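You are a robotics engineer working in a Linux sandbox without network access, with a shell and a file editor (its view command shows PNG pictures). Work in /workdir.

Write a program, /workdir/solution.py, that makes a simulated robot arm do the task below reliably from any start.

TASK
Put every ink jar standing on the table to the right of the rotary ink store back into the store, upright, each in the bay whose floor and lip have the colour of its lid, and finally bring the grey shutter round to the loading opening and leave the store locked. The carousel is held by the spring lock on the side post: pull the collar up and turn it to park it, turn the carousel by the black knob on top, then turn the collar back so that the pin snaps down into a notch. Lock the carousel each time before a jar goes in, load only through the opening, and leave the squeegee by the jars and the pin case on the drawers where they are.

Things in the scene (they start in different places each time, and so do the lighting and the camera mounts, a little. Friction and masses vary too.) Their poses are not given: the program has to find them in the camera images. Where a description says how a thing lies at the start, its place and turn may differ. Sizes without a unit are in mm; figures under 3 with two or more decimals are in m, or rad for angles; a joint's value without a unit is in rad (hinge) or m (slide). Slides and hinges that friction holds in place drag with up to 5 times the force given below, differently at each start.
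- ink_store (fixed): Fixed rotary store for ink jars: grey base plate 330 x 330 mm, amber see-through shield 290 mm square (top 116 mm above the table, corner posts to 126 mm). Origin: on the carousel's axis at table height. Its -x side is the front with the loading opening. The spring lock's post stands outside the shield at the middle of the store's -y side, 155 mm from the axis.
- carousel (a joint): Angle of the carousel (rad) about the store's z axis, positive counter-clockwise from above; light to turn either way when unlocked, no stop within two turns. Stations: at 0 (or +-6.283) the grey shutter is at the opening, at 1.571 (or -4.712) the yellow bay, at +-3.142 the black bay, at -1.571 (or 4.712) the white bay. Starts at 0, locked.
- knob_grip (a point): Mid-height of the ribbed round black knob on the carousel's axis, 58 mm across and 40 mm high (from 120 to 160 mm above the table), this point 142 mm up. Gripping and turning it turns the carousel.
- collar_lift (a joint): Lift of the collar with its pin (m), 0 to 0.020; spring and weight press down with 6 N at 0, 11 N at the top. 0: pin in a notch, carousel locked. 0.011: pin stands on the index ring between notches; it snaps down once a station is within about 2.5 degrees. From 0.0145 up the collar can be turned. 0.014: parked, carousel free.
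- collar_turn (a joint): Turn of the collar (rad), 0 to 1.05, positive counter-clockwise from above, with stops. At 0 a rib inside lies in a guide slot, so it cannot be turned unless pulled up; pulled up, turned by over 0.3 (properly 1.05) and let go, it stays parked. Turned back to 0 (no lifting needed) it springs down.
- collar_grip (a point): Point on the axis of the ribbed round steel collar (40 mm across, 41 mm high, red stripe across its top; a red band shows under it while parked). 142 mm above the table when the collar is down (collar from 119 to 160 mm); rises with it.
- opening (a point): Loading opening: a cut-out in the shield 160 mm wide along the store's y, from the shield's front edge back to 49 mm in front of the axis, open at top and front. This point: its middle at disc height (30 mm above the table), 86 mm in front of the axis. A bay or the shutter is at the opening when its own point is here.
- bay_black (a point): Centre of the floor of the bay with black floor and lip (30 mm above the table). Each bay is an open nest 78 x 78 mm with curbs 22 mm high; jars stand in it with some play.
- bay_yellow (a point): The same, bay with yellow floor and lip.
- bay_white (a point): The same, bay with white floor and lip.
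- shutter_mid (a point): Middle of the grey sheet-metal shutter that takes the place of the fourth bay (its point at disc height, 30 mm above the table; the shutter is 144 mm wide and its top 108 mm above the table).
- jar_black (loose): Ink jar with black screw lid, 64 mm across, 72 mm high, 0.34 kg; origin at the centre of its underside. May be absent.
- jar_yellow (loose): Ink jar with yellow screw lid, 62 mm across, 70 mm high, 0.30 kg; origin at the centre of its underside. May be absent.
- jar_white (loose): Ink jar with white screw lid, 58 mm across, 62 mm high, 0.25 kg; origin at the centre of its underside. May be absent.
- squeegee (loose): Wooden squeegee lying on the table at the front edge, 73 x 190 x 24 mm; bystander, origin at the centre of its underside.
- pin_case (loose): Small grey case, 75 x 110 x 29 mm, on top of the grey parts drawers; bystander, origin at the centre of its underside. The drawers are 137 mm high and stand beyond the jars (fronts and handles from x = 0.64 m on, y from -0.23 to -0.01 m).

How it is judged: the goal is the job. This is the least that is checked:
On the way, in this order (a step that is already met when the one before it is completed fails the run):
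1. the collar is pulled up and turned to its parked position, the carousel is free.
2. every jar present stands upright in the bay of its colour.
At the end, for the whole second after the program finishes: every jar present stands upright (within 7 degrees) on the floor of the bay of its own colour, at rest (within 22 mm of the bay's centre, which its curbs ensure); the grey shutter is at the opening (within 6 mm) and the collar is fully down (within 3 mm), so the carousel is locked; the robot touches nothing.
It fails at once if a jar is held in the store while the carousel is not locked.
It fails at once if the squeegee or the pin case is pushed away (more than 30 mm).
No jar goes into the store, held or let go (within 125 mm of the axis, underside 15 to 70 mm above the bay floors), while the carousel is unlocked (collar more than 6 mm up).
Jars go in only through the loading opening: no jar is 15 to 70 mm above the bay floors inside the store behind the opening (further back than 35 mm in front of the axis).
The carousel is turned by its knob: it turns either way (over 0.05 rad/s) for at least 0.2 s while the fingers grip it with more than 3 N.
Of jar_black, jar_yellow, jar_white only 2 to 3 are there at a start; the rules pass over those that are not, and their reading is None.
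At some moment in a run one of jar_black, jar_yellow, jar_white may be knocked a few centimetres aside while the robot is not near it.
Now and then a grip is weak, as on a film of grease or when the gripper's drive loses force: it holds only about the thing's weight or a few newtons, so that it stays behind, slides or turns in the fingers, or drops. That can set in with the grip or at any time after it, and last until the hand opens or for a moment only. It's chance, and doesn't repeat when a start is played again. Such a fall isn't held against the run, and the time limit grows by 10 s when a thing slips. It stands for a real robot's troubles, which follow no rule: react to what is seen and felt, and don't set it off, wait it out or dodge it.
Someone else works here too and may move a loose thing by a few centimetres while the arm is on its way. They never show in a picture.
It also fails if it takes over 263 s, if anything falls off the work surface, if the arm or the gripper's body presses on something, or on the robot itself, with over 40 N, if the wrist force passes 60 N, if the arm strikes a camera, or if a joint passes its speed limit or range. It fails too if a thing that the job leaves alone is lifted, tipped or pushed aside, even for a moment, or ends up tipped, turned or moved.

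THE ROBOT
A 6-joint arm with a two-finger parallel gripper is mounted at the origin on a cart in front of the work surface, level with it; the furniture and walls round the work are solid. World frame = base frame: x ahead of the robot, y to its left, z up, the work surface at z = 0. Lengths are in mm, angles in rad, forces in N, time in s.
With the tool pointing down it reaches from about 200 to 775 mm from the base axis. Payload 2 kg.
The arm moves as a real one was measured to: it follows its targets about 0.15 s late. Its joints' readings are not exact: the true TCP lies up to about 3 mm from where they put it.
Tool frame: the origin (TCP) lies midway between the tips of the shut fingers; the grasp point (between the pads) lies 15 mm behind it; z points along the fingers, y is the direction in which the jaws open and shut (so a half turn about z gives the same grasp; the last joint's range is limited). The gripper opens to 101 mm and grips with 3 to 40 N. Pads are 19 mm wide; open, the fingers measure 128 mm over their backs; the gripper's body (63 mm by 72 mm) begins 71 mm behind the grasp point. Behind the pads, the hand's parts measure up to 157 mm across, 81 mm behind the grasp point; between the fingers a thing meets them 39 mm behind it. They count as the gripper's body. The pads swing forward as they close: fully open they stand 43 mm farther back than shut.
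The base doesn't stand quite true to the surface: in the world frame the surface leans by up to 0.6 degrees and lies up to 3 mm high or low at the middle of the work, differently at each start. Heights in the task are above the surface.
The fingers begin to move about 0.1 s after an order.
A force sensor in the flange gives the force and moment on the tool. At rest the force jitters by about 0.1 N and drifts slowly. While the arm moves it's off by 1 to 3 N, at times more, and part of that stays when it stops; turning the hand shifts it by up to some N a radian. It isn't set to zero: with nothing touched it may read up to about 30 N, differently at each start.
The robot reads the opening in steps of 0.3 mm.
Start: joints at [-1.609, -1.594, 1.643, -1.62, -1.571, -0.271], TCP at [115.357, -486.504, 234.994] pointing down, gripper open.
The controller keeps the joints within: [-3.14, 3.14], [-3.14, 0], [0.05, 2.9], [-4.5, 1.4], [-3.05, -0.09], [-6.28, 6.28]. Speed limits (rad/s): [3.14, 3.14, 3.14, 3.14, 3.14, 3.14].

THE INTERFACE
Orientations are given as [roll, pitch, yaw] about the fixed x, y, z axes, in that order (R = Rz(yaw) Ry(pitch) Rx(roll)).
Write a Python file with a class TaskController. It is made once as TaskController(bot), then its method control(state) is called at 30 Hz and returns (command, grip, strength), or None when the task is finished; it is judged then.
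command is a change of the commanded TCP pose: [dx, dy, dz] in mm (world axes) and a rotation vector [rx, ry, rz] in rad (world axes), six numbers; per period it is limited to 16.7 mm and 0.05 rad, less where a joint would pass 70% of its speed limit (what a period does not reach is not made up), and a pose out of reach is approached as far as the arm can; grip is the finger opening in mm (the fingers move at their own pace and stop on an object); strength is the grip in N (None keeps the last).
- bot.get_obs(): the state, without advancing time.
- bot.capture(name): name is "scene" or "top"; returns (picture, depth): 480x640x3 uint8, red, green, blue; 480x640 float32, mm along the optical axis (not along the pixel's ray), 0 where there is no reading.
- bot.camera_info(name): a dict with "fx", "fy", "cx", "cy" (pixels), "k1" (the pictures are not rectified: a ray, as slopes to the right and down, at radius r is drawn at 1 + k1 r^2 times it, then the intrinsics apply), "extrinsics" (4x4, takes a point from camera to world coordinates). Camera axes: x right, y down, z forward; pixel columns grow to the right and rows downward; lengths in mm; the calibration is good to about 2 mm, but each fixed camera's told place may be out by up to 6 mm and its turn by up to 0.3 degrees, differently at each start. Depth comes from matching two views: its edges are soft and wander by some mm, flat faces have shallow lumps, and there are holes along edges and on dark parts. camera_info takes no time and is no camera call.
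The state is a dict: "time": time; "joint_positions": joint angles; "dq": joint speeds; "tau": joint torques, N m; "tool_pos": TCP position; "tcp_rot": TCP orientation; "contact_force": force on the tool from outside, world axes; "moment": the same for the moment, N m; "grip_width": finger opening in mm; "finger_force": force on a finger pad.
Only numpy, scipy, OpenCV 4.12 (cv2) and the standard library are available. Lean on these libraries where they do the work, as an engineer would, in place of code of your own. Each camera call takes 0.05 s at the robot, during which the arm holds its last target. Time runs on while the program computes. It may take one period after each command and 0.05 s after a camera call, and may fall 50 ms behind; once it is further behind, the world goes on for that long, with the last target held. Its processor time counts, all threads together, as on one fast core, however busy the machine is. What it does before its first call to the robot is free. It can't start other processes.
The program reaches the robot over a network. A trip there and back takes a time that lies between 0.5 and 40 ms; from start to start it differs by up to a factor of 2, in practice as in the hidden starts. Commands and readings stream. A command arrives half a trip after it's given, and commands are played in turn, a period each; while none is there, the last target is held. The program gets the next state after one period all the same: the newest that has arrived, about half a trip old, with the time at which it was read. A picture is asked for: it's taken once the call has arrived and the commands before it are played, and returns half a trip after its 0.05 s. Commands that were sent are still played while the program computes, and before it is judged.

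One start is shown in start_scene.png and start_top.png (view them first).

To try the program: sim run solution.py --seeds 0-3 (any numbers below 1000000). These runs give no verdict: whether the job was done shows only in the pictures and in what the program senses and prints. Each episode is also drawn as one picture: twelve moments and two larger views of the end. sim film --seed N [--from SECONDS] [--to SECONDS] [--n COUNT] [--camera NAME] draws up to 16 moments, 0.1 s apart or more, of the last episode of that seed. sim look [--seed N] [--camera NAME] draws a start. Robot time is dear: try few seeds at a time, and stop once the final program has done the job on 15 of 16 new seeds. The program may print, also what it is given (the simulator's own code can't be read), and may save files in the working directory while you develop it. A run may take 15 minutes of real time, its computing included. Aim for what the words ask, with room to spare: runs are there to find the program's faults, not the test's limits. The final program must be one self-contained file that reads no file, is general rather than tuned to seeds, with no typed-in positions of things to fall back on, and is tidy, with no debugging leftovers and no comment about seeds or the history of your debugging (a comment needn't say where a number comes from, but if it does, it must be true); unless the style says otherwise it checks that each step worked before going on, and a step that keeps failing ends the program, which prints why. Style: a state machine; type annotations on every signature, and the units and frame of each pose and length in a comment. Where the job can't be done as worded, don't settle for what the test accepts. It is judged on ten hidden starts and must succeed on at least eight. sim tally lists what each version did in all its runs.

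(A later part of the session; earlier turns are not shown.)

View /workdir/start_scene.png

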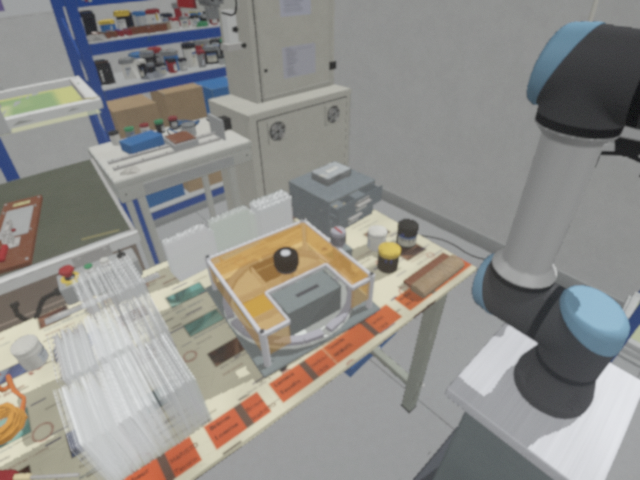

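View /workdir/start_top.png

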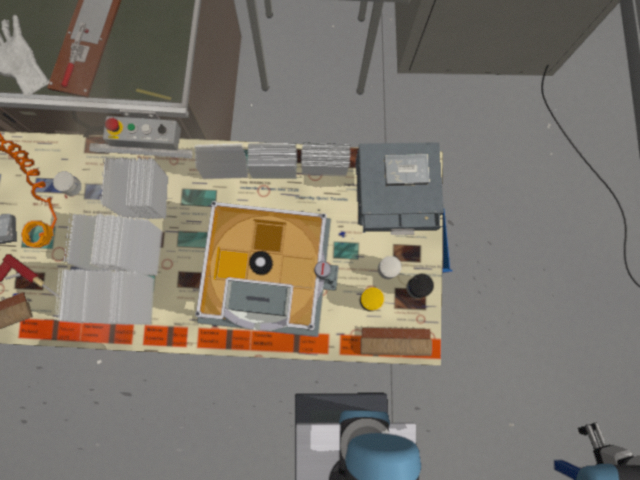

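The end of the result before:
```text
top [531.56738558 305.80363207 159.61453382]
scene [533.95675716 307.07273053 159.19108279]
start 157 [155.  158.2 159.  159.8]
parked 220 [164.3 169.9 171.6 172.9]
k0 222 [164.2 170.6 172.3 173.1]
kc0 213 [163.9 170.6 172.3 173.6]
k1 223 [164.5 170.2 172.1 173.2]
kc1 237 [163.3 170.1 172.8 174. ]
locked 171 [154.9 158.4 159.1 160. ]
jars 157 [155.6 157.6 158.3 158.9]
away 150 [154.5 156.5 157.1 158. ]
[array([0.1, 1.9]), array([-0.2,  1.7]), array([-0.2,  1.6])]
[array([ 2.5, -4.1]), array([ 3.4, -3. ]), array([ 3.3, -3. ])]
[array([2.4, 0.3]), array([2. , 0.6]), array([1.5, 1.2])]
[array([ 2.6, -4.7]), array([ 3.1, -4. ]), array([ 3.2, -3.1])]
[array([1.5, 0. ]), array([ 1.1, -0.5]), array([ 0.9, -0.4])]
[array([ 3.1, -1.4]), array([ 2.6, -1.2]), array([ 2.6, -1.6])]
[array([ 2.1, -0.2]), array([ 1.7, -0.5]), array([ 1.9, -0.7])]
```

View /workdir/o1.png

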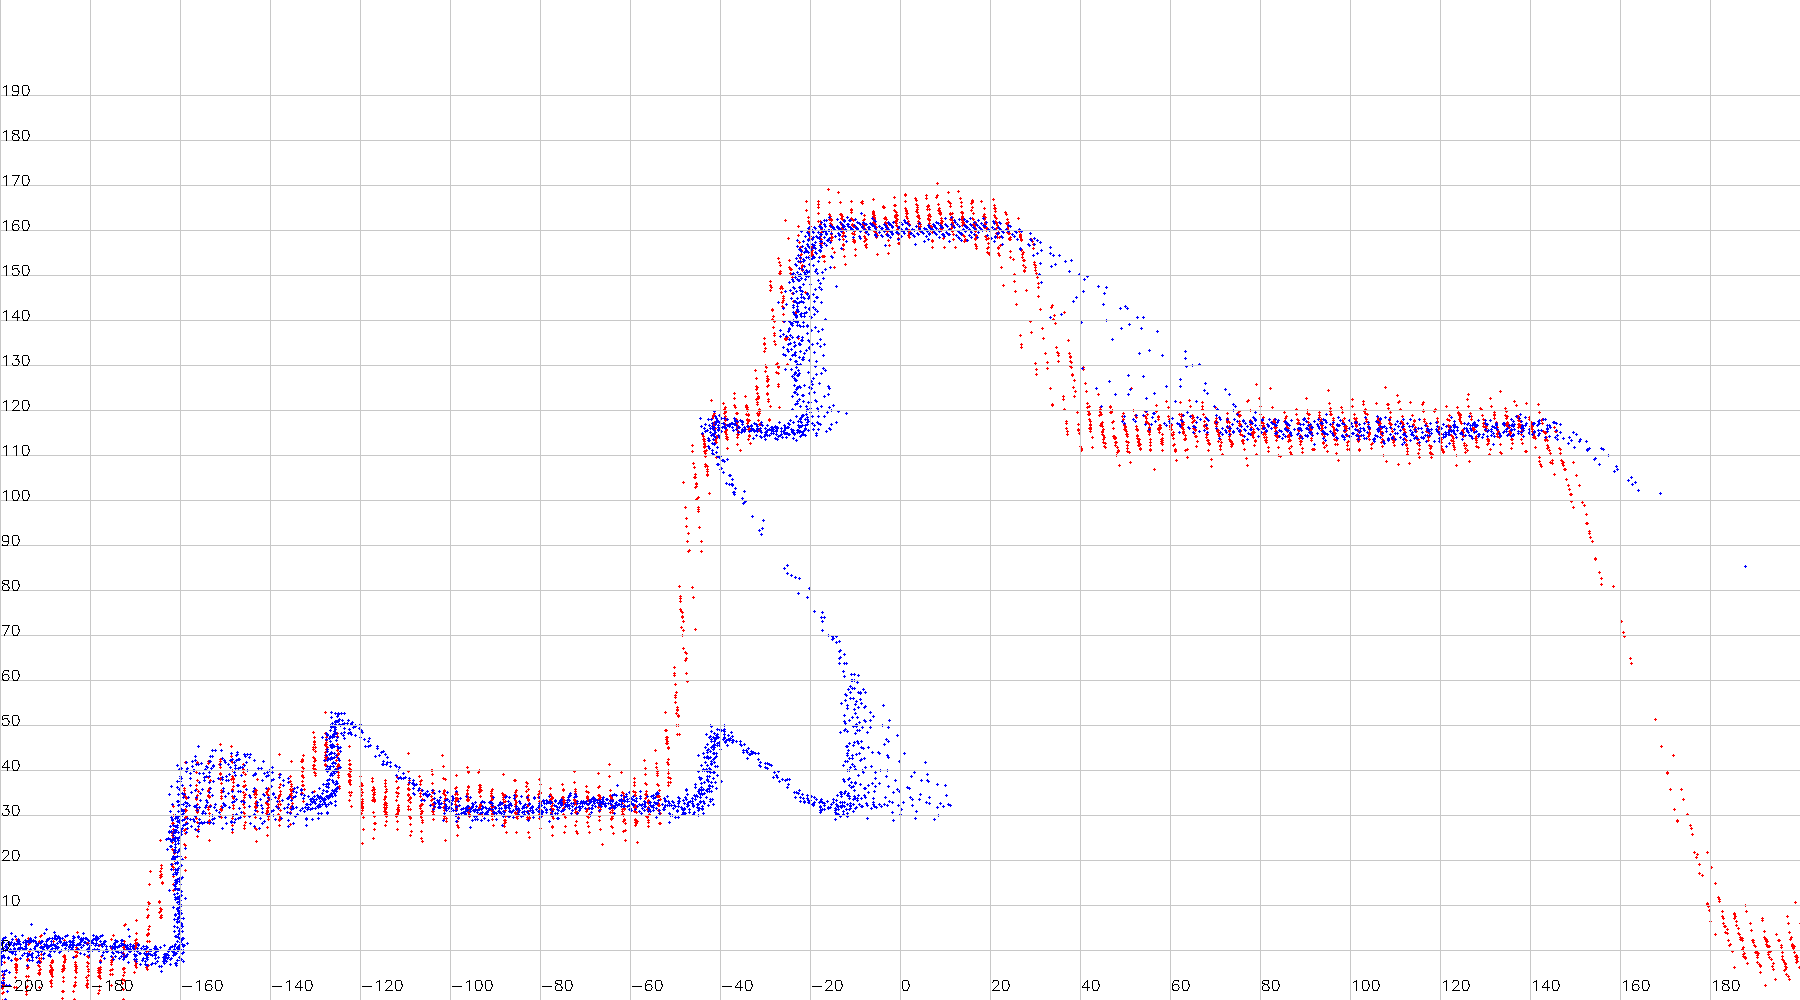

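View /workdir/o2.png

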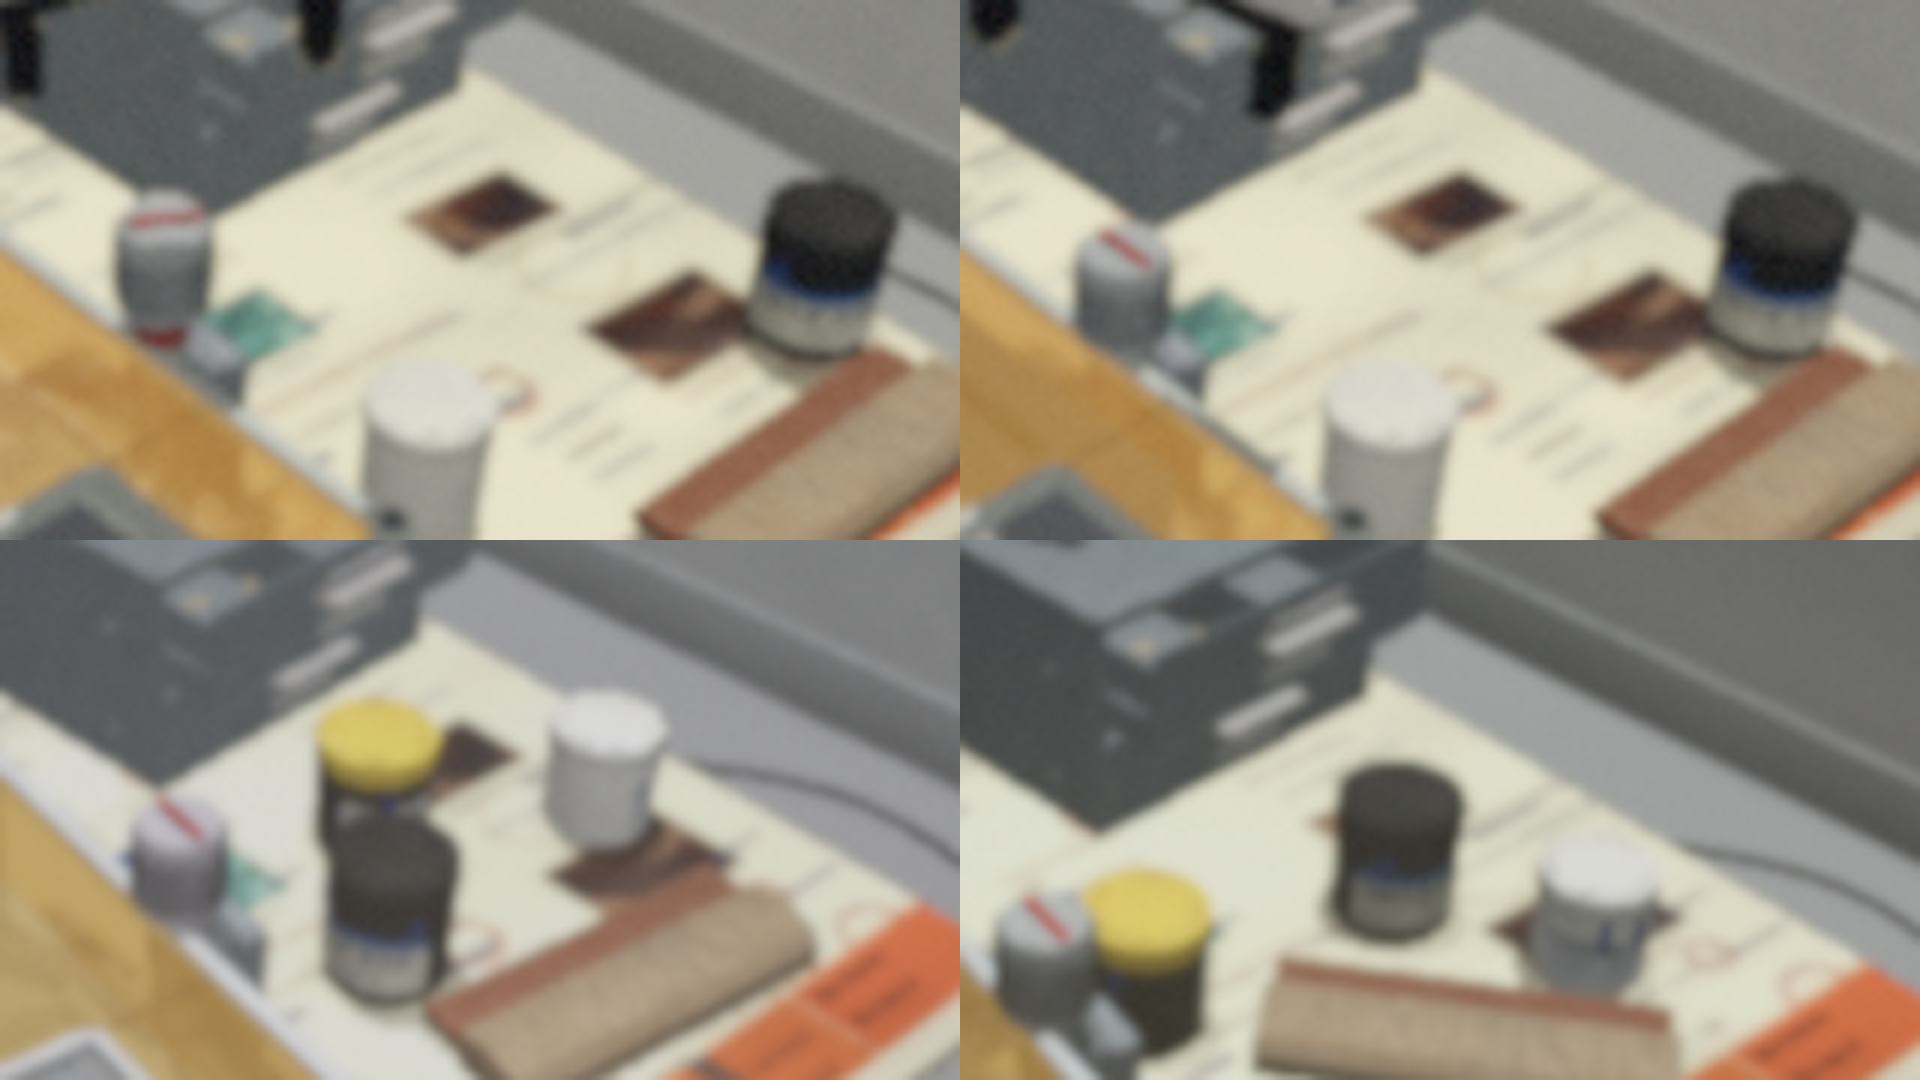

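```bash
cd /workdir; cat > solution.py <<'E'
"""Put the ink jars back into the rotary store and leave it shut and locked.

Units and frames: lengths in mm, angles in rad, forces in N, moments in N m, time in s.
  world frame  the robot's base frame
  table frame  world x and y, with z the height above the (slightly leaning) table
  store frame  origin on the carousel's axis, x towards the back, y away from the lock post
A pose is [x, y, z, yaw] of the TCP with the tool pointing down; at yaw 0 the jaws shut along y.
"""
from __future__ import annotations

from collections import Counter
from dataclasses import dataclass
from enum import Enum, auto
from typing import Any, Callable, Generator, Optional

import cv2
import numpy as np
from scipy import ndimage

Array = np.ndarray
Motion = Generator[None, None, bool]  # yields once per period; returns whether it went through
Guard = Callable[[], bool]            # true when a motion has to stop

PERIOD = 1 / 30  # s

# The store; heights in mm above the table, other lengths in mm in the store frame.
SHIELD_TOP, SHIELD_HALF = 116.0, 145.0
KNOB_TOP, KNOB_DIAMETER = 160.0, 58.0
COLLAR_TOP, COLLAR_DIAMETER, COLLAR_Y = 160.0, 40.0, -155.0
COLLAR_PULL = 17.5  # mm of lift: between the least that lets it turn (14.5) and the stop (20)
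COLLAR_TURN = 1.05  # rad from stop to stop
BAY_X, BAY_FLOOR, CURB_TOP = -86.0, 30.0, 52.0
OPENING_BACK = -49.0
SHUTTER = "shutter"
STATIONS = {SHUTTER: 0.0, "yellow": np.pi / 2, "black": np.pi, "white": 3 * np.pi / 2}  # rad

# The jars: (diameter, height) in mm.
JAR_SIZES = {"yellow": (62.0, 70.0), "black": (64.0, 72.0), "white": (58.0, 62.0)}

# The hand; TCP heights in mm above the table.
OPEN = 101.0                         # mm between the pads
TRAVEL_Z = 185.0                     # the open hand clears everything on the table
KNOB_Z, COLLAR_Z = 120.0, 126.0      # grip heights (collar down)
LOOKOUT = np.array([330.0, -270.0])  # table frame, mm: the arm hides nothing from the cameras
YAW_LIMIT = 4.0                      # rad, keeps the last joint well inside its range
SENSOR_ARM = 0.33                    # m from the force sensor to the pads
TOUCH_GRIP, JAR_GRIP, FIRM_GRIP = 8.0, 20.0, 40.0  # N
MAX_TRIES = 4                        # failures of one step before the program gives up


class State(Enum):
    FIND_STORE = auto()
    TOUCH_KNOB = auto()
    SURVEY = auto()
    UNLOCK = auto()
    TURN = auto()
    LOCK = auto()
    SEEK_NOTCH = auto()
    PICK = auto()
    CARRY = auto()
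    INSERT = auto()
    DONE = auto()


Step = Generator[None, None, State]  # yields once per period; returns the next state


class GiveUp(Exception):
    """The job can't go on; the message says why."""


def heading(yaw: float) -> Array:
    """Unit vector in the x-y plane at the angle yaw (rad) from x."""
    return np.array([np.cos(yaw), np.sin(yaw)])


def wrap(angle: float, period: float = 2 * np.pi) -> float:
    """The equivalent of angle (rad) that is nearest to zero."""
    return (angle + period / 2) % period - period / 2


def in_axes(xy: Array, origin: Array, yaw: float) -> Array:
    """Points xy (mm) in the axes that stand at origin (mm), turned by yaw (rad)."""
    return (xy - origin) @ np.column_stack([heading(yaw), heading(yaw + np.pi / 2)])


# ---------------------------------------------------------------------------- seeing

@dataclass
class Store:
    axis: Array    # x, y of the knob; table frame, mm
    collar: Array  # x, y of the collar; table frame, mm
    yaw: float     # turn of the store frame about z, rad

    def point(self, x: float, y: float) -> Array:
        """Store frame to table frame, mm."""
        return self.axis + x * heading(self.yaw) + y * heading(self.yaw + np.pi / 2)


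@dataclass
class Jar:
    colour: str
    xy: Array    # its axis; table frame, mm
    base: float  # height of its underside above the table, mm

    @property
    def diameter(self) -> float:
        """In mm."""
        return JAR_SIZES[self.colour][0]

    @property
    def height(self) -> float:
        """In mm."""
        return JAR_SIZES[self.colour][1]

    @property
    def grip(self) -> float:
        """TCP above the underside (mm): the pads hold the upper 30 mm and clear the curbs."""
        return self.height / 2 - 7


@dataclass
class View:
    """A picture with the place of each pixel in the table frame (mm; NaN without depth)."""
    rgb: Array
    xy: Array
    z: Array

    def radius(self, centre: Array) -> Array:
        """Each pixel's distance (mm) from the upright line through centre (table frame, mm)."""
        return np.linalg.norm(self.xy - centre, axis=-1)


class Camera:
    """A fixed camera, levelled on the table and shifted to agree with the arm."""

    def __init__(self, bot: Any, name: str) -> None:
        self.bot, self.name = bot, name
        info = bot.camera_info(name)
        matrix = np.array([[info["fx"], 0, info["cx"]], [0, info["fy"], info["cy"]], [0, 0, 1]])
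        pixels = np.dstack(np.meshgrid(np.arange(640.0), np.arange(480.0))).reshape(-1, 1, 2)
        slopes = cv2.undistortPoints(pixels, matrix, np.array([info["k1"], 0, 0, 0]))
        pose = np.asarray(info["extrinsics"])
        # World frame: the camera's place (mm), and each pixel's ray per mm of depth.
        self.origin = pose[:3, 3].copy()
        self.rays = np.dstack([slopes.reshape(480, 640, 2), np.ones((480, 640))]) @ pose[:3, :3].T
        self.depth_scale = 1.0

    def level(self) -> tuple[Array, Array]:
        """Go over to the table frame. Returns the table's middle (world, mm) and its slopes."""
        view = self.look()
        table = (np.abs(view.z) < 25) & (view.xy[..., 0] > 300) & (view.radius(np.zeros(2)) < 800)
        if table.sum() < 2000:
            raise GiveUp(f"the {self.name} camera doesn't show the table")
        xy, z = view.xy[table], view.z[table]
        middle = xy.mean(axis=0)
        design = np.column_stack([xy - middle, np.ones(len(z))])
        plane = np.array([0, 0, np.median(z)])
        for tolerance in (12, 8, 6, 6):
            inliers = np.abs(design @ plane - z) < tolerance
            plane = np.linalg.lstsq(design[inliers], z[inliers], rcond=None)[0]
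        self.origin[2] -= (self.origin[:2] - middle) @ plane[:2]
        self.rays[..., 2] -= self.rays[..., :2] @ plane[:2]
        self.depth_scale = self.origin[2] / (self.origin[2] - plane[2])
        return middle, plane[:2]

    def look(self, frames: int = 2) -> View:
        """The mean of some frames."""
        pictures, depths = zip(*(self.bot.capture(self.name) for _ in range(frames)))
        count = np.count_nonzero(depths, axis=0)
        depth = np.sum(depths, axis=0) / np.where(count > 0, count, np.nan) * self.depth_scale
        points = self.origin + self.rays * depth[..., None]
        return View(np.mean(pictures, axis=0, dtype=np.float32), points[..., :2], points[..., 2])

    def on_level(self, mask: Array, z: float) -> Array:
        """Where the masked pixels' rays meet the height z; x, y in the table frame, mm."""
        rays = self.rays[mask]
        return self.origin[:2] + rays[:, :2] * ((z - self.origin[2]) / rays[:, 2:])


def find_knob_and_collar(camera: Camera, view: View) -> Optional[tuple[Array, Array]]:
    """Rough x, y (table frame, mm) of the two round tops that stand out over the shield."""
    labels, count = ndimage.label(ndimage.binary_opening((view.z > 148) & (view.z < 175)))
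    sizes = np.bincount(labels.ravel())
    tops = [camera.on_level(labels == i, KNOB_TOP).mean(axis=0)
            for i in range(1, count + 1) if 50 < sizes[i] < 800]
    for knob in tops:
        radius = view.radius(knob)
        around = view.z[(radius > 45) & (radius < 120)]
        if around.size == 0 or np.mean(np.abs(around - SHIELD_TOP) < 12) < 0.6:
            continue
        for collar in tops:
            if abs(np.linalg.norm(knob - collar) + COLLAR_Y) < 15:
                return knob, collar
    return None


def find_stripe(camera: Camera, view: View, collar: Array, top: float) -> tuple[Array, float]:
    """Middle (table frame, mm) and direction (rad) of the red stripe on the collar.

    collar is the collar's x, y and top the height of its top face (table frame, mm).
    """
    redness = view.rgb @ np.array([1.0, -2.0, 1.0])
    face = ndimage.binary_dilation((view.radius(collar) < 26) & (view.z > top - 12), iterations=2)
    if not face.any() or redness[face].max() < 25:
        raise GiveUp("the collar's red stripe can't be seen")
    stripe = face & (redness > 0.4 * redness[face].max())
    xy, weights = camera.on_level(stripe, top), redness[stripe]
    along = np.linalg.eigh(np.cov(xy.T, aweights=weights))[1][:, 1]
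    return np.average(xy, axis=0, weights=weights), float(np.arctan2(along[1], along[0]))


def find_store(camera: Camera, view: View) -> Optional[Store]:
    """The store from above, by the bright cap of the knob and the stripe of the collar."""
    rough = find_knob_and_collar(camera, view)
    if rough is None:
        return None
    grey = view.rgb.mean(axis=-1)
    face = ndimage.binary_fill_holes((view.radius(rough[0]) < 20) & (view.z > 145))
    cap = face & (grey > np.mean(np.percentile(grey[face], [10, 90])))
    axis = camera.on_level(cap, KNOB_TOP).mean(axis=0)
    collar, _ = find_stripe(camera, view, rough[1], COLLAR_TOP)
    dx, dy = axis - collar
    return Store(axis, collar, float(np.arctan2(-dx, dy)))


def collar_top(view: View, collar: Array) -> float:
    """Apparent height (mm) of the top of the collar that stands at collar (table frame, mm)."""
    points = view.z[(view.radius(collar) < 25) & (view.z > 140) & (view.z < 190)]
    if points.size < 30:
        raise GiveUp("the collar can't be seen")
    return float(np.percentile(points, 80))


def colour_of(view: View, mask: Array) -> str:
    """Which of the three colours the masked pixels have, judged against the lit table."""
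    red, green, blue = np.median(view.rgb[mask], axis=0)
    if min(red, green) > 1.8 * blue:
        return "yellow"
    table = np.percentile(view.rgb[np.abs(view.z) < 6][:, 1], 75)
    return "white" if green > 0.45 * table else "black"


def find_jars(camera: Camera, view: View, area: Array, base: float) -> list[Jar]:
    """Jars that stand within the mask area on a level base mm above the table, from above."""
    lids = area & (view.z > base + 48) & (view.z < base + 85)
    lids = ndimage.binary_fill_holes(ndimage.binary_closing(lids))
    inset = ndimage.distance_transform_edt(lids)  # pixels
    jars = []
    while inset.max() > 7:
        pixels = np.nonzero(lids)
        peak = np.argmax(inset[pixels])
        # The visible side wall draws the outline towards the camera, as if the lid lay lower.
        xy = camera.on_level(lids, base + 55)
        centre = xy[peak]
        for _ in range(4):
            centre = xy[np.linalg.norm(xy - centre, axis=1) < 37].mean(axis=0)
        used = (np.linalg.norm(xy - centre, axis=1) < 37) | (np.arange(len(xy)) == peak)
        inset[pixels[0][used], pixels[1][used]] = 0
        radius = view.radius(centre)
        lid, around = lids & (radius < 18), view.z[(radius > 42) & (radius < 55)]
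        if lid.any() and np.mean(around < base + 35) > 0.5:
            jars.append(Jar(colour_of(view, lid), centre, base))
    return jars


def has_moved(before: View, after: View, jar: Jar) -> bool:
    """Whether anything at the height of the jar has changed at or beside it."""
    hand = ndimage.binary_dilation((after.z > jar.base + 88) & ~(before.z > jar.base + 88),
                                   iterations=3)
    near = np.zeros_like(hand)
    for view in (before, after):
        near |= (view.radius(jar.xy) < 60) & (view.z > jar.base + 30) & (view.z < jar.base + 80)
    changed = near & ~hand & (np.abs(after.z - before.z) > 8)
    return ndimage.binary_opening(changed).sum() > 15


def freest_yaw(view: View, jar: Jar, preferred: float) -> float:
    """The hand's yaw (rad), near preferred, that keeps it clear of what stands round the jar."""
    radius = view.radius(jar.xy)
    obstacles = (radius > jar.diameter / 2 + 14) & (radius < 130) & (view.z > jar.base + 35)
    obstacles = ndimage.binary_opening(obstacles)
    if not obstacles.any():
        return preferred
    # Half extent (mm) of the hand across and along the jaws, at each obstacle's height.
    extent = np.where(view.z[obstacles][:, None] > jar.base + 90, [32.0, 80.0], [12.0, 64.0])

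    def merit(yaw: float) -> float:
        beyond = np.abs(in_axes(view.xy[obstacles], jar.xy, yaw)) - extent
        gaps = np.linalg.norm(np.maximum(beyond, 0), axis=1) + np.minimum(beyond.max(axis=1), 0)
        return min(gaps.min(), 25.0) - 2 * abs(yaw - preferred)

    return max(preferred + np.radians(np.arange(-90, 90, 5)), key=merit)


def station_at_opening(view: View, store: Store) -> tuple[str, float]:
    """What is at the opening, and how high (mm above the table) the middle of it is."""
    local = in_axes(view.xy, store.point(BAY_X, 0), store.yaw)
    middle = np.linalg.norm(local, axis=-1) < 18
    beside = (np.abs(local[..., 0]) < 15) & (np.abs(np.abs(local[..., 1]) - 56) < 8)
    if middle.sum() < 20 or beside.sum() < 20:
        raise GiveUp("the opening can't be seen")
    name = SHUTTER if np.percentile(view.z[beside], 25) > 90 else colour_of(view, middle)
    return name, float(np.median(view.z[middle]))


# ---------------------------------------------------------------------------- moving

class Arm:
    """The commanded pose and grip, and the motions that change them period by period."""

    def __init__(self, state: dict) -> None:
        self.state = state
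        self.target = np.append(state["tool_pos"], state["tcp_rot"][2])  # world pose, mm and rad
        self.change = np.zeros(4)  # of the target, not yet sent
        self.width, self.strength = OPEN, TOUCH_GRIP
        self.middle, self.slopes = np.zeros(2), np.zeros(2)  # the table's plane; world, mm

    def command(self) -> tuple[list[float], float, float]:
        """This period's order to the robot."""
        (dx, dy, dz, turn), self.change = self.change, np.zeros(4)
        return [dx, dy, dz, 0.0, 0.0, turn], self.width, self.strength

    def table_z(self, xy: Array) -> float:
        """World z (mm) of the table at xy (mm)."""
        return float((xy - self.middle) @ self.slopes)

    @property
    def yaw(self) -> float:
        """Commanded yaw, rad."""
        return float(self.target[3])

    @property
    def z(self) -> float:
        """Commanded TCP height above the table, mm."""
        return self.target[2] - self.table_z(self.target[:2])

    @property
    def measured_z(self) -> float:
        """Measured TCP height above the table, mm."""
        return self.state["tool_pos"][2] - self.table_z(self.state["tool_pos"][:2])

    def wrench(self) -> Array:
        """World force x, y, z (N) on the pads and moment about z (N m), with the sensor's bias.

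        The side forces are taken from the moments, which are much quieter.
        """
        mx, my, mz = self.state["moment"]
        return np.array([-my / SENSOR_ARM, mx / SENSOR_ARM, self.state["contact_force"][2], mz])

    def guard(self, side: float = np.inf, axial: float = np.inf, twist: float = np.inf) -> Guard:
        """A guard against changes from now in side force, axial force (N) or twist (N m)."""
        zero = self.wrench()

        def tripped() -> bool:
            fx, fy, fz, mz = self.wrench() - zero
            return np.hypot(fx, fy) > side or abs(fz) > axial or abs(mz) > twist

        return tripped

    def wait(self, seconds: float) -> Motion:
        for _ in range(round(seconds / PERIOD)):
            yield
        return True

    def move(self, xy: Optional[Array] = None, z: Optional[float] = None,
             yaw: Optional[float] = None, speed: float = 330.0, spin: float = 1.1,
             stop: Optional[Guard] = None) -> Motion:
        """Go straight to a pose in the table frame (mm, rad); what isn't given is kept.

        speed (mm/s) and spin (rad/s) are peak values. Returns False if stop cut it short.
        """
        xy = self.target[:2] if xy is None else xy
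        goal = np.array([*xy, (self.z if z is None else z) + self.table_z(xy),
                         self.yaw if yaw is None else yaw])
        way = goal - self.target
        cruise = max(np.linalg.norm(way[:3]) / speed, abs(way[3]) / spin)  # s
        ramp = min(0.3, np.sqrt(0.3 * cruise))  # s
        shares = np.convolve(np.ones(int(cruise / PERIOD) + 1), np.ones(int(ramp / PERIOD) + 1))
        for share in shares / shares.sum():
            if stop is not None and stop():
                return False
            self.change += share * way
            self.target = self.target + share * way
            yield
        return True

    def feel(self, stop: Guard, speed: float, xy: Optional[Array] = None,
             z: Optional[float] = None) -> Motion:
        """Like move, but watch stop until the arm has caught up. Returns whether it tripped."""
        if (yield from self.move(xy, z, speed=speed, stop=stop)):
            for _ in range(8):
                if stop():
                    break
                yield
            else:
                return False
        return True

    def travel(self, xy: Array, yaw: Optional[float] = None) -> Motion:
        """Take the open hand over everything to xy (table frame, mm) and let it come to rest."""
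        if self.z < TRAVEL_Z - 1:
            yield from self.move(z=TRAVEL_Z)
        yield from self.move(xy, TRAVEL_Z, yaw)
        yield from self.wait(0.35)
        # Whatever the controller left out of the commands shows as a lasting offset.
        offset = self.state["tool_pos"] - self.target[:3]
        if np.linalg.norm(offset) > 2:
            self.target = self.target + np.append(offset, wrap(self.state["tcp_rot"][2] - self.yaw))
            yield from self.move(xy, TRAVEL_Z, yaw)
        return True

    def yaw_before(self, turn: float) -> float:
        """The nearest yaw (rad) from which the hand can turn by turn (rad)."""
        return float(np.clip(self.yaw, -YAW_LIMIT - min(turn, 0), YAW_LIMIT - max(turn, 0)))

    def set_fingers(self, width: float, strength: float) -> Motion:
        """Order an opening (mm) and a grip (N) and wait until the fingers stand still."""
        self.width, self.strength = width, strength
        readings = []
        while len(readings) < 60 and (len(readings) < 9 or np.ptp(readings[-4:]) > 0.4):
            readings.append(self.state["grip_width"])
            yield
        return True

    def release(self) -> Motion:
        return (yield from self.set_fingers(OPEN, self.strength))

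    def holds(self, diameter: float) -> bool:
        """Whether the fingers are shut on something of this diameter (mm)."""
        return abs(self.state["grip_width"] - diameter) < 6

    def centre_on(self, diameter: float) -> Motion:
        """Shut lightly on a fixed upright cylinder (diameter in mm) and centre the jaws on it.

        Where only one pad touches, the spare opening tells how far off the hand is, and the
        side force in which direction.
        """
        zero = self.wrench()
        jaws = heading(self.yaw + np.pi / 2)
        yield from self.set_fingers(0.0, TOUCH_GRIP)
        for _ in range(3):
            spare = max(self.state["grip_width"] - diameter, 0.0)
            side = np.sign((self.wrench() - zero)[:2] @ jaws)
            error = (self.state["tool_pos"][:2] - self.target[:2]) @ jaws + side * spare / 2
            if abs(error) < 0.3 or abs(error) > 20:
                break
            yield from self.move(self.target[:2] + error * jaws, speed=30)
            yield from self.wait(0.3)
        return self.holds(diameter)


# ---------------------------------------------------------------------------- the job

class TaskController:
    """A state machine. SURVEY looks at the table and the store and decides what comes next."""

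    store: Store
    jar: Jar             # the jar that is being fetched
    pick_yaw: float      # rad
    side_view: View      # the scene camera's picture from the last survey
    collar_down: float   # apparent height of the locked collar, mm

    def __init__(self, bot: Any) -> None:
        self.top, self.scene = Camera(bot, "top"), Camera(bot, "scene")
        self.arm = Arm(bot.get_obs())
        self.to_store: set[str] = set()  # colours of the jars that aren't in their bays yet
        self.station = self.next_station = SHUTTER
        self.direction = 1.0  # sign of the carousel's last turn
        self.failures: Counter[str] = Counter()
        self.machine = self.run()

    def control(self, state: dict) -> Optional[tuple[list[float], float, float]]:
        self.arm.state = state
        try:
            next(self.machine)
        except StopIteration:
            return None
        return self.arm.command()

    def run(self) -> Generator[None, None, None]:
        steps: dict[State, Callable[[], Step]] = {
            State.FIND_STORE: self.find_store, State.TOUCH_KNOB: self.touch_knob,
            State.SURVEY: self.survey, State.UNLOCK: self.unlock, State.TURN: self.turn,
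            State.LOCK: self.lock, State.SEEK_NOTCH: self.seek_notch, State.PICK: self.pick,
            State.CARRY: self.carry, State.INSERT: self.insert}
        state = State.FIND_STORE
        try:
            while state is not State.DONE:
                state = yield from steps[state]()
            print("Done: the jars are in their bays and the store is shut and locked.")
        except GiveUp as reason:
            print(f"Giving up in {state.name}: {reason}")

    def retry(self, trouble: str, state: State) -> State:
        """Note that a step failed and go to state, unless the same keeps happening."""
        self.failures[trouble] += 1
        if self.failures[trouble] > MAX_TRIES:
            raise GiveUp(f"{trouble}, {self.failures[trouble]} times")
        print(f"{self.arm.state['time']:.1f} s: {trouble}")
        return state

    def read_collar(self) -> tuple[float, float]:
        """The collar's lift (mm) and turn (rad), as the scene camera sees them."""
        view = self.scene.look()
        lift = collar_top(view, self.store.collar) - self.collar_down
        _, stripe = find_stripe(self.scene, view, self.store.collar, COLLAR_TOP + lift)
        return lift, wrap(stripe - self.store.yaw - COLLAR_TURN / 2, np.pi) + COLLAR_TURN / 2

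    def grip_fixture(self, xy: Array, z: float, diameter: float, yaw: float) -> Motion:
        """Grip the knob or the collar lightly at a pose in the table frame (mm, rad).

        xy is corrected in place by what the fingers feel.
        """
        arm = self.arm
        if np.linalg.norm(arm.target[:2] - xy) > 1 or abs(arm.yaw - yaw) > 0.01:
            yield from arm.travel(xy, yaw)
        if (yield from arm.feel(arm.guard(axial=10), 110, z=z)):
            return False
        if not (yield from arm.centre_on(diameter)):
            return False
        xy[:] = arm.target[:2]
        return True

    def let_go(self) -> Motion:
        """Open the hand and take it straight up."""
        yield from self.arm.release()
        return (yield from self.arm.travel(self.arm.target[:2]))

    # -- finding the store

    def find_store(self) -> Step:
        self.arm.middle, self.arm.slopes = self.top.level()
        self.scene.level()
        yield
        store = find_store(self.top, self.top.look())
        if store is None:
            return self.retry("the store wasn't found", State.FIND_STORE)
        self.store = store
        view = self.scene.look()
        seen = find_knob_and_collar(self.scene, view)
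        if seen is not None:
            self.scene.origin[:2] += store.collar - seen[1]
        self.collar_down = collar_top(self.scene.look(4), store.collar)
        self.plan(self.top.look())
        return State.TOUCH_KNOB

    def touch_knob(self) -> Step:
        """Feel the knob in two directions and shift the cameras by what they were out."""
        arm, store = self.arm, self.store
        felt = store.axis.copy()
        for yaw in (store.yaw - np.pi / 2, store.yaw):
            gripped = yield from self.grip_fixture(felt, KNOB_Z, KNOB_DIAMETER, yaw)
            yield from self.let_go()
            if not gripped:
                return self.retry("the knob wasn't felt where it was seen", State.TOUCH_KNOB)
        shift = felt - store.axis
        for place in (store.axis, store.collar, self.top.origin[:2], self.scene.origin[:2]):
            place += shift
        return State.UNLOCK

    # -- deciding

    def jars_outside(self, view: View) -> dict[str, Jar]:
        """The jars on the table to the right of the store or on its shield, by colour."""
        x, y = np.moveaxis(in_axes(view.xy, self.store.axis, self.store.yaw), -1, 0)
        right = (y < -SHIELD_HALF) & (view.radius(np.zeros(2)) < 775) & (view.xy[..., 0] > 250)
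        shield = (np.abs(x) < SHIELD_HALF + 30) & (np.abs(y) < SHIELD_HALF + 30)
        jars = find_jars(self.top, view, right, 0.0) + find_jars(self.top, view, shield, SHIELD_TOP)
        return {jar.colour: jar for jar in jars}

    def plan(self, view: View) -> dict[str, Jar]:
        """Choose the next station from the view from above. Returns the jars to be fetched."""
        jars = self.jars_outside(view)
        self.to_store |= jars.keys()
        self.station, level = station_at_opening(view, self.store)
        if self.station in self.to_store and self.station not in jars:
            if abs(level - BAY_FLOOR - JAR_SIZES[self.station][1]) < 6:
                self.to_store.remove(self.station)
        self.next_station = min(self.to_store, key=STATIONS.get, default=SHUTTER)
        return jars

    def survey(self) -> Step:
        yield from self.arm.travel(LOOKOUT, float(np.clip(self.arm.yaw, -1.5, 1.5)))
        self.side_view = self.scene.look()
        view = self.top.look()
        expected = self.next_station
        jars = self.plan(view)
        if self.station != expected:
            return self.retry("the wrong station came to the opening", State.UNLOCK)
        if self.station != self.next_station:
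            return State.UNLOCK
        if self.read_collar()[0] > 5:
            return self.retry("the collar isn't down", State.LOCK)
        if self.station == SHUTTER:
            return State.DONE
        if self.station not in jars:
            return self.retry(f"the {self.station} jar can't be found upright", State.SURVEY)
        self.jar = jars[self.station]
        self.pick_yaw = freest_yaw(view, self.jar, self.store.yaw)
        return State.PICK

    # -- working the store

    def unlock(self) -> Step:
        """Pull the collar up and turn it to park it."""
        arm, collar = self.arm, self.store.collar
        yield from arm.travel(collar, arm.yaw_before(COLLAR_TURN))
        lift = self.read_collar()[0]
        lift = lift if lift > 5 else 0.0
        if (yield from self.grip_fixture(collar, COLLAR_Z + lift, COLLAR_DIAMETER, arm.yaw)):
            overload = arm.guard(axial=22)
            yield from arm.set_fingers(0.0, FIRM_GRIP)
            yield from arm.feel(overload, 10 if lift else 25, z=COLLAR_Z + COLLAR_PULL)
            yield from arm.move(yaw=arm.yaw + COLLAR_TURN, spin=0.9, stop=arm.guard(twist=1.0))
            yield from arm.wait(0.25)
        yield from self.let_go()
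        lift, turn = self.read_collar()
        if lift < 8 or turn < 0.6:
            return self.retry("the collar didn't park", State.UNLOCK)
        return State.TURN

    def turn(self) -> Step:
        """Turn the free carousel by its knob from the present station to the next."""
        arm = self.arm
        angle = wrap(STATIONS[self.next_station] - STATIONS[self.station])
        self.direction = float(np.sign(angle))
        if not (yield from self.grip_fixture(self.store.axis.copy(), KNOB_Z, KNOB_DIAMETER,
                                             arm.yaw_before(angle))):
            yield from self.let_go()
            return self.retry("the knob wasn't gripped", State.TURN)
        yield from arm.set_fingers(0.0, FIRM_GRIP)
        turned = yield from arm.move(yaw=arm.yaw + angle, spin=0.9, stop=arm.guard(twist=1.5))
        yield from arm.wait(0.35)
        yield from arm.release()
        return State.LOCK if turned else self.retry("the carousel jammed", State.LOCK)

    def lock(self) -> Step:
        """Turn the collar back against its stop and let it spring down."""
        arm, collar = self.arm, self.store.collar
        back = -COLLAR_TURN - 0.1
        if (yield from self.grip_fixture(collar, COLLAR_Z + 12, COLLAR_DIAMETER,
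                                         arm.yaw_before(back))):
            yield from arm.set_fingers(0.0, JAR_GRIP)
            yield from arm.move(yaw=arm.yaw + back, spin=0.9)
            yield from arm.wait(0.25)
        yield from self.let_go()
        lift, turn = self.read_collar()
        if lift < 5:
            return State.SURVEY
        if turn > 0.15 or self.failures["no notch was found"] > self.failures["relock"]:
            return self.retry("the collar didn't turn back", State.LOCK)
        return self.retry("the pin stands on the index ring", State.SEEK_NOTCH)

    def seek_notch(self) -> Step:
        """With the pin on the ring, turn the carousel on slowly until the pin snaps in."""
        arm = self.arm
        sweep = self.direction * (np.pi / 2 + 0.1)
        if (yield from self.grip_fixture(self.store.axis.copy(), KNOB_Z, KNOB_DIAMETER,
                                         arm.yaw_before(sweep))):
            yield from arm.set_fingers(0.0, FIRM_GRIP)
            caught = arm.guard(twist=1.2)
            if (yield from arm.move(yaw=arm.yaw - self.direction * 0.12, spin=0.2, stop=caught)):
                yield from arm.move(yaw=arm.yaw + sweep, spin=0.25, stop=caught)
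        yield from self.let_go()
        yield from arm.travel(self.store.collar)
        if self.read_collar()[0] < 5:
            return State.SURVEY
        return self.retry("no notch was found", State.LOCK)

    # -- moving a jar

    def pick(self) -> Step:
        arm, jar = self.arm, self.jar
        yield from arm.travel(jar.xy, self.pick_yaw)
        # Open, the finger tips are still above the lids at this height.
        yield from arm.move(z=jar.base + 62, speed=220)
        yield from arm.wait(0.25)
        if has_moved(self.side_view, self.scene.look(), jar):
            return self.retry(f"the {jar.colour} jar has moved", State.SURVEY)
        if (yield from arm.feel(arm.guard(side=6, axial=6), 35, z=jar.base + jar.grip)):
            return self.retry(f"the hand met something by the {jar.colour} jar", State.SURVEY)
        yield from arm.set_fingers(0.0, JAR_GRIP)
        if not arm.holds(jar.diameter):
            yield from arm.release()
            return self.retry(f"the {jar.colour} jar wasn't gripped", State.SURVEY)
        return State.CARRY

    def lost(self) -> bool:
        return not self.arm.holds(self.jar.diameter)

    def carry(self) -> Step:
        """Lift the jar and take it round the front of the collar to above the opening."""
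        arm, jar, store = self.arm, self.jar, self.store
        z = SHIELD_TOP + 30 + jar.grip
        way = [store.point(BAY_X - 8, 0)]
        if jar.base == 0:
            way.insert(0, store.point(BAY_X - 8, -SHIELD_HALF - 85))
        yield from arm.move(z=z, speed=180, stop=self.lost)
        for xy in way:
            yield from arm.move(xy, z, store.yaw, speed=220, stop=self.lost)
        if self.lost():
            yield from arm.release()
            return self.retry(f"the {jar.colour} jar slipped out", State.SURVEY)
        return State.INSERT

    def insert(self) -> Step:
        """Lower the jar through the opening, feel for its back edge, and set the jar down."""
        arm, jar, store = self.arm, self.jar, self.store
        yield from arm.move(z=CURB_TOP + 32 + jar.grip, speed=110, stop=self.lost)
        yield from arm.wait(0.2)
        if (yield from arm.feel(arm.guard(axial=5), 30, z=CURB_TOP + 12 + jar.grip)):
            yield from arm.move(z=arm.measured_z + 10, speed=40)
            yield from arm.wait(0.3)
        touching = OPENING_BACK - jar.diameter / 2  # the jar's x there; store frame, mm
        x = BAY_X
        if (yield from arm.feel(arm.guard(side=2.5), 12, xy=store.point(touching + 8, 0))):
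            felt = in_axes(arm.state["tool_pos"][:2], store.axis, store.yaw)[0]
            x += felt - touching - 1
            print("edge error", felt - touching)
        yield from arm.move(store.point(x, 0), speed=40)
        yield from arm.wait(0.3)
        landed = arm.guard(axial=5)
        if not (yield from arm.move(z=BAY_FLOOR + 10 + jar.grip, speed=25, stop=landed)):
            pass
        else:
            yield from arm.feel(landed, 10, z=BAY_FLOOR - 8 + jar.grip)
        print("landed", arm.measured_z - jar.grip - BAY_FLOOR)
        yield from arm.move(z=arm.measured_z, speed=40)
        yield from arm.release()
        return State.SURVEY
E
cat > shim.py <<'E'

# ======== development logging ========
import pickle as _pk, sys as _sys, time as _t, traceback as _tb
_Base=TaskController
class _Bot:
    def __init__(s,b): s.b=b; s.caps=[]; s.now=0
    def get_obs(s): return s.b.get_obs()
    def camera_info(s,n): return s.b.camera_info(n)
    def capture(s,n):
        r=s.b.capture(n); s.caps.append((s.now,n,r[0],r[1].astype(np.float16) if 0 else np.round(r[1]*8).clip(0,65535).astype(np.uint16))); return r
def _wrapfn(name,fmt):
    f=globals()[name]
    def g(*a,**k):
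        r=f(*a,**k); print('   ',name,fmt(r,a)); return r
    globals()[name]=g
np.set_printoptions(precision=2,suppress=True)
_wrapfn('freest_yaw',lambda r,a:(a[1],round(float(r),2)))
_wrapfn('find_store',lambda r,a:r)
class TaskController(_Base):
    def __init__(s,bot):
        s._b=_Bot(bot); s._log=[]; s._tag=''; s._id=_t.time_ns()%10**9; s._seq=[]
        for st in State:
            n=st.name.lower()
            if hasattr(s,n):
                def w(f=getattr(s,n),n=n):
                    s._tag=n; s._seq.append('%s@%.0f'%(n,s._b.now)); return f()
                setattr(s,n,w)
        s._col=[]
        super().__init__(s._b)
    def read_collar(s):
        r=super().read_collar(); s._col.append('%.1f/%.2f'%r); return r
    def control(s,st):
        s._b.now=st['time']
        try:
            r=super().control(st)
            if r is not None and '_inject' in globals(): r=_inject(s,st,r)
        except Exception:
            print(_tb.format_exc()); r=None
        s._log.append((s._tag,st,s.arm.target.copy(),s.arm.width,s.arm.strength))
        if r is None or len(s._log)%900==0:
            _pk.dump((s._log,s._b.caps if r is None else [],{n:s._b.camera_info(n) for n in('top','scene')},{k:v for k,v in vars(getattr(s,'store',s.arm)).items()}),open('data/r%d.pkl'%s._id,'wb'))
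        if r is None:
            print('log data/r%d.pkl'%s._id, getattr(s,'store',None)); print(' '.join(s._seq)); print(' '.join(s._col))
        return r
E
cat solution.py shim.py > dev.py; time sim run dev.py --seeds 0-3
```

```text
seed 0: ran (64.42 s, 2.02 s of it while the program computed)
  peaks (forces smoothed over 0.04 s; joint_speed as a share of its limit): {'wrist_N': 14.26, 'joint_speed': 0.45}; upsets: ['jar_black knocked at 46.4 s']
  printed:
        find_store Store(axis=array([593.24, 237.15]), collar=array([608.87,  81.96]), yaw=0.10033030854900352)
        freest_yaw (Jar(colour='yellow', xy=array([ 523.2, -191.6]), base=0.0), 0.1)
    edge error -3.5020247587151374
    landed 0.19776173611432313
    Giving up in UNLOCK: the collar's red stripe can't be seen
    log data/r533959010.pkl Store(axis=array([587.27, 236.55]), collar=array([603.17,  82.42]), yaw=0.10033030854900352)
    find_store@1 touch_knob@1 unlock@15 turn@23 lock@30 survey@37 pick@40 carry@46 insert@49 survey@57 unlock@60
    0.9/-0.07 13.2/1.09 -0.0/-0.06 0.2/-0.05
seed 1: stopped at 136.80 s: the program stopped with an error, or used up its computing time (136.8 s, 3.09 s of it while the program computed)
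  peaks (forces smoothed over 0.04 s; joint_speed as a share of its limit): {'wrist_N': 14.66, 'joint_speed': 0.59}; upsets: ['jar_white knocked at 38.7 s']
  printed:
    Traceback (most recent call last):
      File "/workdir/dev.py", line 772, in control
        _pk.dump((s._log,s._b.caps if r is None else [],{n:s._b.camera_info(n) for n in('top','scene')},{k:v for k,v in vars(getattr(s,'store',s.arm)).items()}),open('data/r%d.pkl'%s._id,'wb'))
        ~~~~~~~~^^^^^^^^^^^^^^^^^^^^^^^^^^^^^^^^^^^^^^^^^^^^^^^^^^^^^^^^^^^^^^^^^^^^^^^^^^^^^^^^^^^^^^^^^^^^^^^^^^^^^^^^^^^^^^^^^^^^^^^^^^^^^^^^^^^^^^^^^^^^^^^^^^^^^^^^^^^^^^^^^^^^^^^^^^^^^^^^^
    OSError: [Errno 27] File too large
        find_store Store(axis=array([533.56, 309.37]), collar=array([531.26, 154.6 ]), yaw=-0.014893316682794531)
        freest_yaw (Jar(colour='black', xy=array([ 438.89, -199.06]), base=0.0), 0.33)
    edge error -1.0037879707078758
    landed -2.099674657976337
        freest_yaw (Jar(colour='white', xy=array([474.56,  41.14]), base=0.0), 0.25)
    edge error -0.16384531614347964
    landed -1.097656841752979
    Done: the jars are in their bays and the store is shut and locked.
seed 2: stopped at 135.92 s: the program stopped with an error, or used up its computing time (135.92 s, 3.9 s of it while the program computed)
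  peaks (forces smoothed over 0.04 s; joint_speed as a share of its limit): {'wrist_N': 14.43, 'joint_speed': 0.59}; upsets: ['jar_black was moved 19 mm at 18.1 s', 'jar_yellow knocked at 59.5 s']
  printed:
    Traceback (most recent call last):
      File "/workdir/dev.py", line 772, in control
        _pk.dump((s._log,s._b.caps if r is None else [],{n:s._b.camera_info(n) for n in('top','scene')},{k:v for k,v in vars(getattr(s,'store',s.arm)).items()}),open('data/r%d.pkl'%s._id,'wb'))
        ~~~~~~~~^^^^^^^^^^^^^^^^^^^^^^^^^^^^^^^^^^^^^^^^^^^^^^^^^^^^^^^^^^^^^^^^^^^^^^^^^^^^^^^^^^^^^^^^^^^^^^^^^^^^^^^^^^^^^^^^^^^^^^^^^^^^^^^^^^^^^^^^^^^^^^^^^^^^^^^^^^^^^^^^^^^^^^^^^^^^^^^^^
    OSError: [Errno 27] File too large
        find_store Store(axis=array([566.6 , 275.57]), collar=array([586.81, 121.77]), yaw=0.13067144442621906)
        freest_yaw (Jar(colour='yellow', xy=array([ 583.72, -130.78]), base=0.0), 0.48)
    edge error 0.21206547459141234
    landed -1.0462606609743403
        freest_yaw (Jar(colour='black', xy=array([573.  , -23.97]), base=0.0), 0.13)
    edge error 2.350997702901722
    landed -0.6993603749974042
    Done: the jars are in their bays and the store is shut and locked.
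seed 3: stopped at 181.26 s: the program stopped with an error, or used up its computing time (181.26 s, 4.62 s of it while the program computed)
  peaks (forces smoothed over 0.04 s; joint_speed as a share of its limit): {'wrist_N': 14.17, 'joint_speed': 0.54}; upsets: ['jar_black was moved 25 mm at 4.2 s', 'jar_white knocked at 32.2 s']
  printed:
    Traceback (most recent call last):
      File "/workdir/dev.py", line 772, in control
        _pk.dump((s._log,s._b.caps if r is None else [],{n:s._b.camera_info(n) for n in('top','scene')},{k:v for k,v in vars(getattr(s,'store',s.arm)).items()}),open('data/r%d.pkl'%s._id,'wb'))
        ~~~~~~~~^^^^^^^^^^^^^^^^^^^^^^^^^^^^^^^^^^^^^^^^^^^^^^^^^^^^^^^^^^^^^^^^^^^^^^^^^^^^^^^^^^^^^^^^^^^^^^^^^^^^^^^^^^^^^^^^^^^^^^^^^^^^^^^^^^^^^^^^^^^^^^^^^^^^^^^^^^^^^^^^^^^^^^^^^^^^^^^^^
    OSError: [Errno 27] File too large
        find_store Store(axis=array([545.21, 312.09]), collar=array([568.36, 158.72]), yaw=0.1498402379171898)
        freest_yaw (Jar(colour='yellow', xy=array([509.9 ,  18.65]), base=0.0), -0.37)
    edge error 5.781667166147201
    landed 1.0574800593664833
        freest_yaw (Jar(colour='black', xy=array([561.38, -35.6 ]), base=0.0), 0.15)
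    edge error -1.8951766968892656
    landed 1.1063118954292221
        freest_yaw (Jar(colour='white', xy=array([ 427.83, -140.94]), base=0.0), 0.15)
    edge error 0.06421072970164232
    landed 1.7999833006316805
    Done: the jars are in their bays and the store is shut and locked.
seed 0 drawn, picture: /workdir/pics/film_13_0.png
seed 1 drawn, picture: /workdir/pics/film_13_1.png
seed 2 drawn, picture: /workdir/pics/film_13_2.png
seed 3 drawn, picture: /workdir/pics/film_13_3.png
4 run

real	5m44.599s
user	0m0.057s
sys	0m0.021s
```

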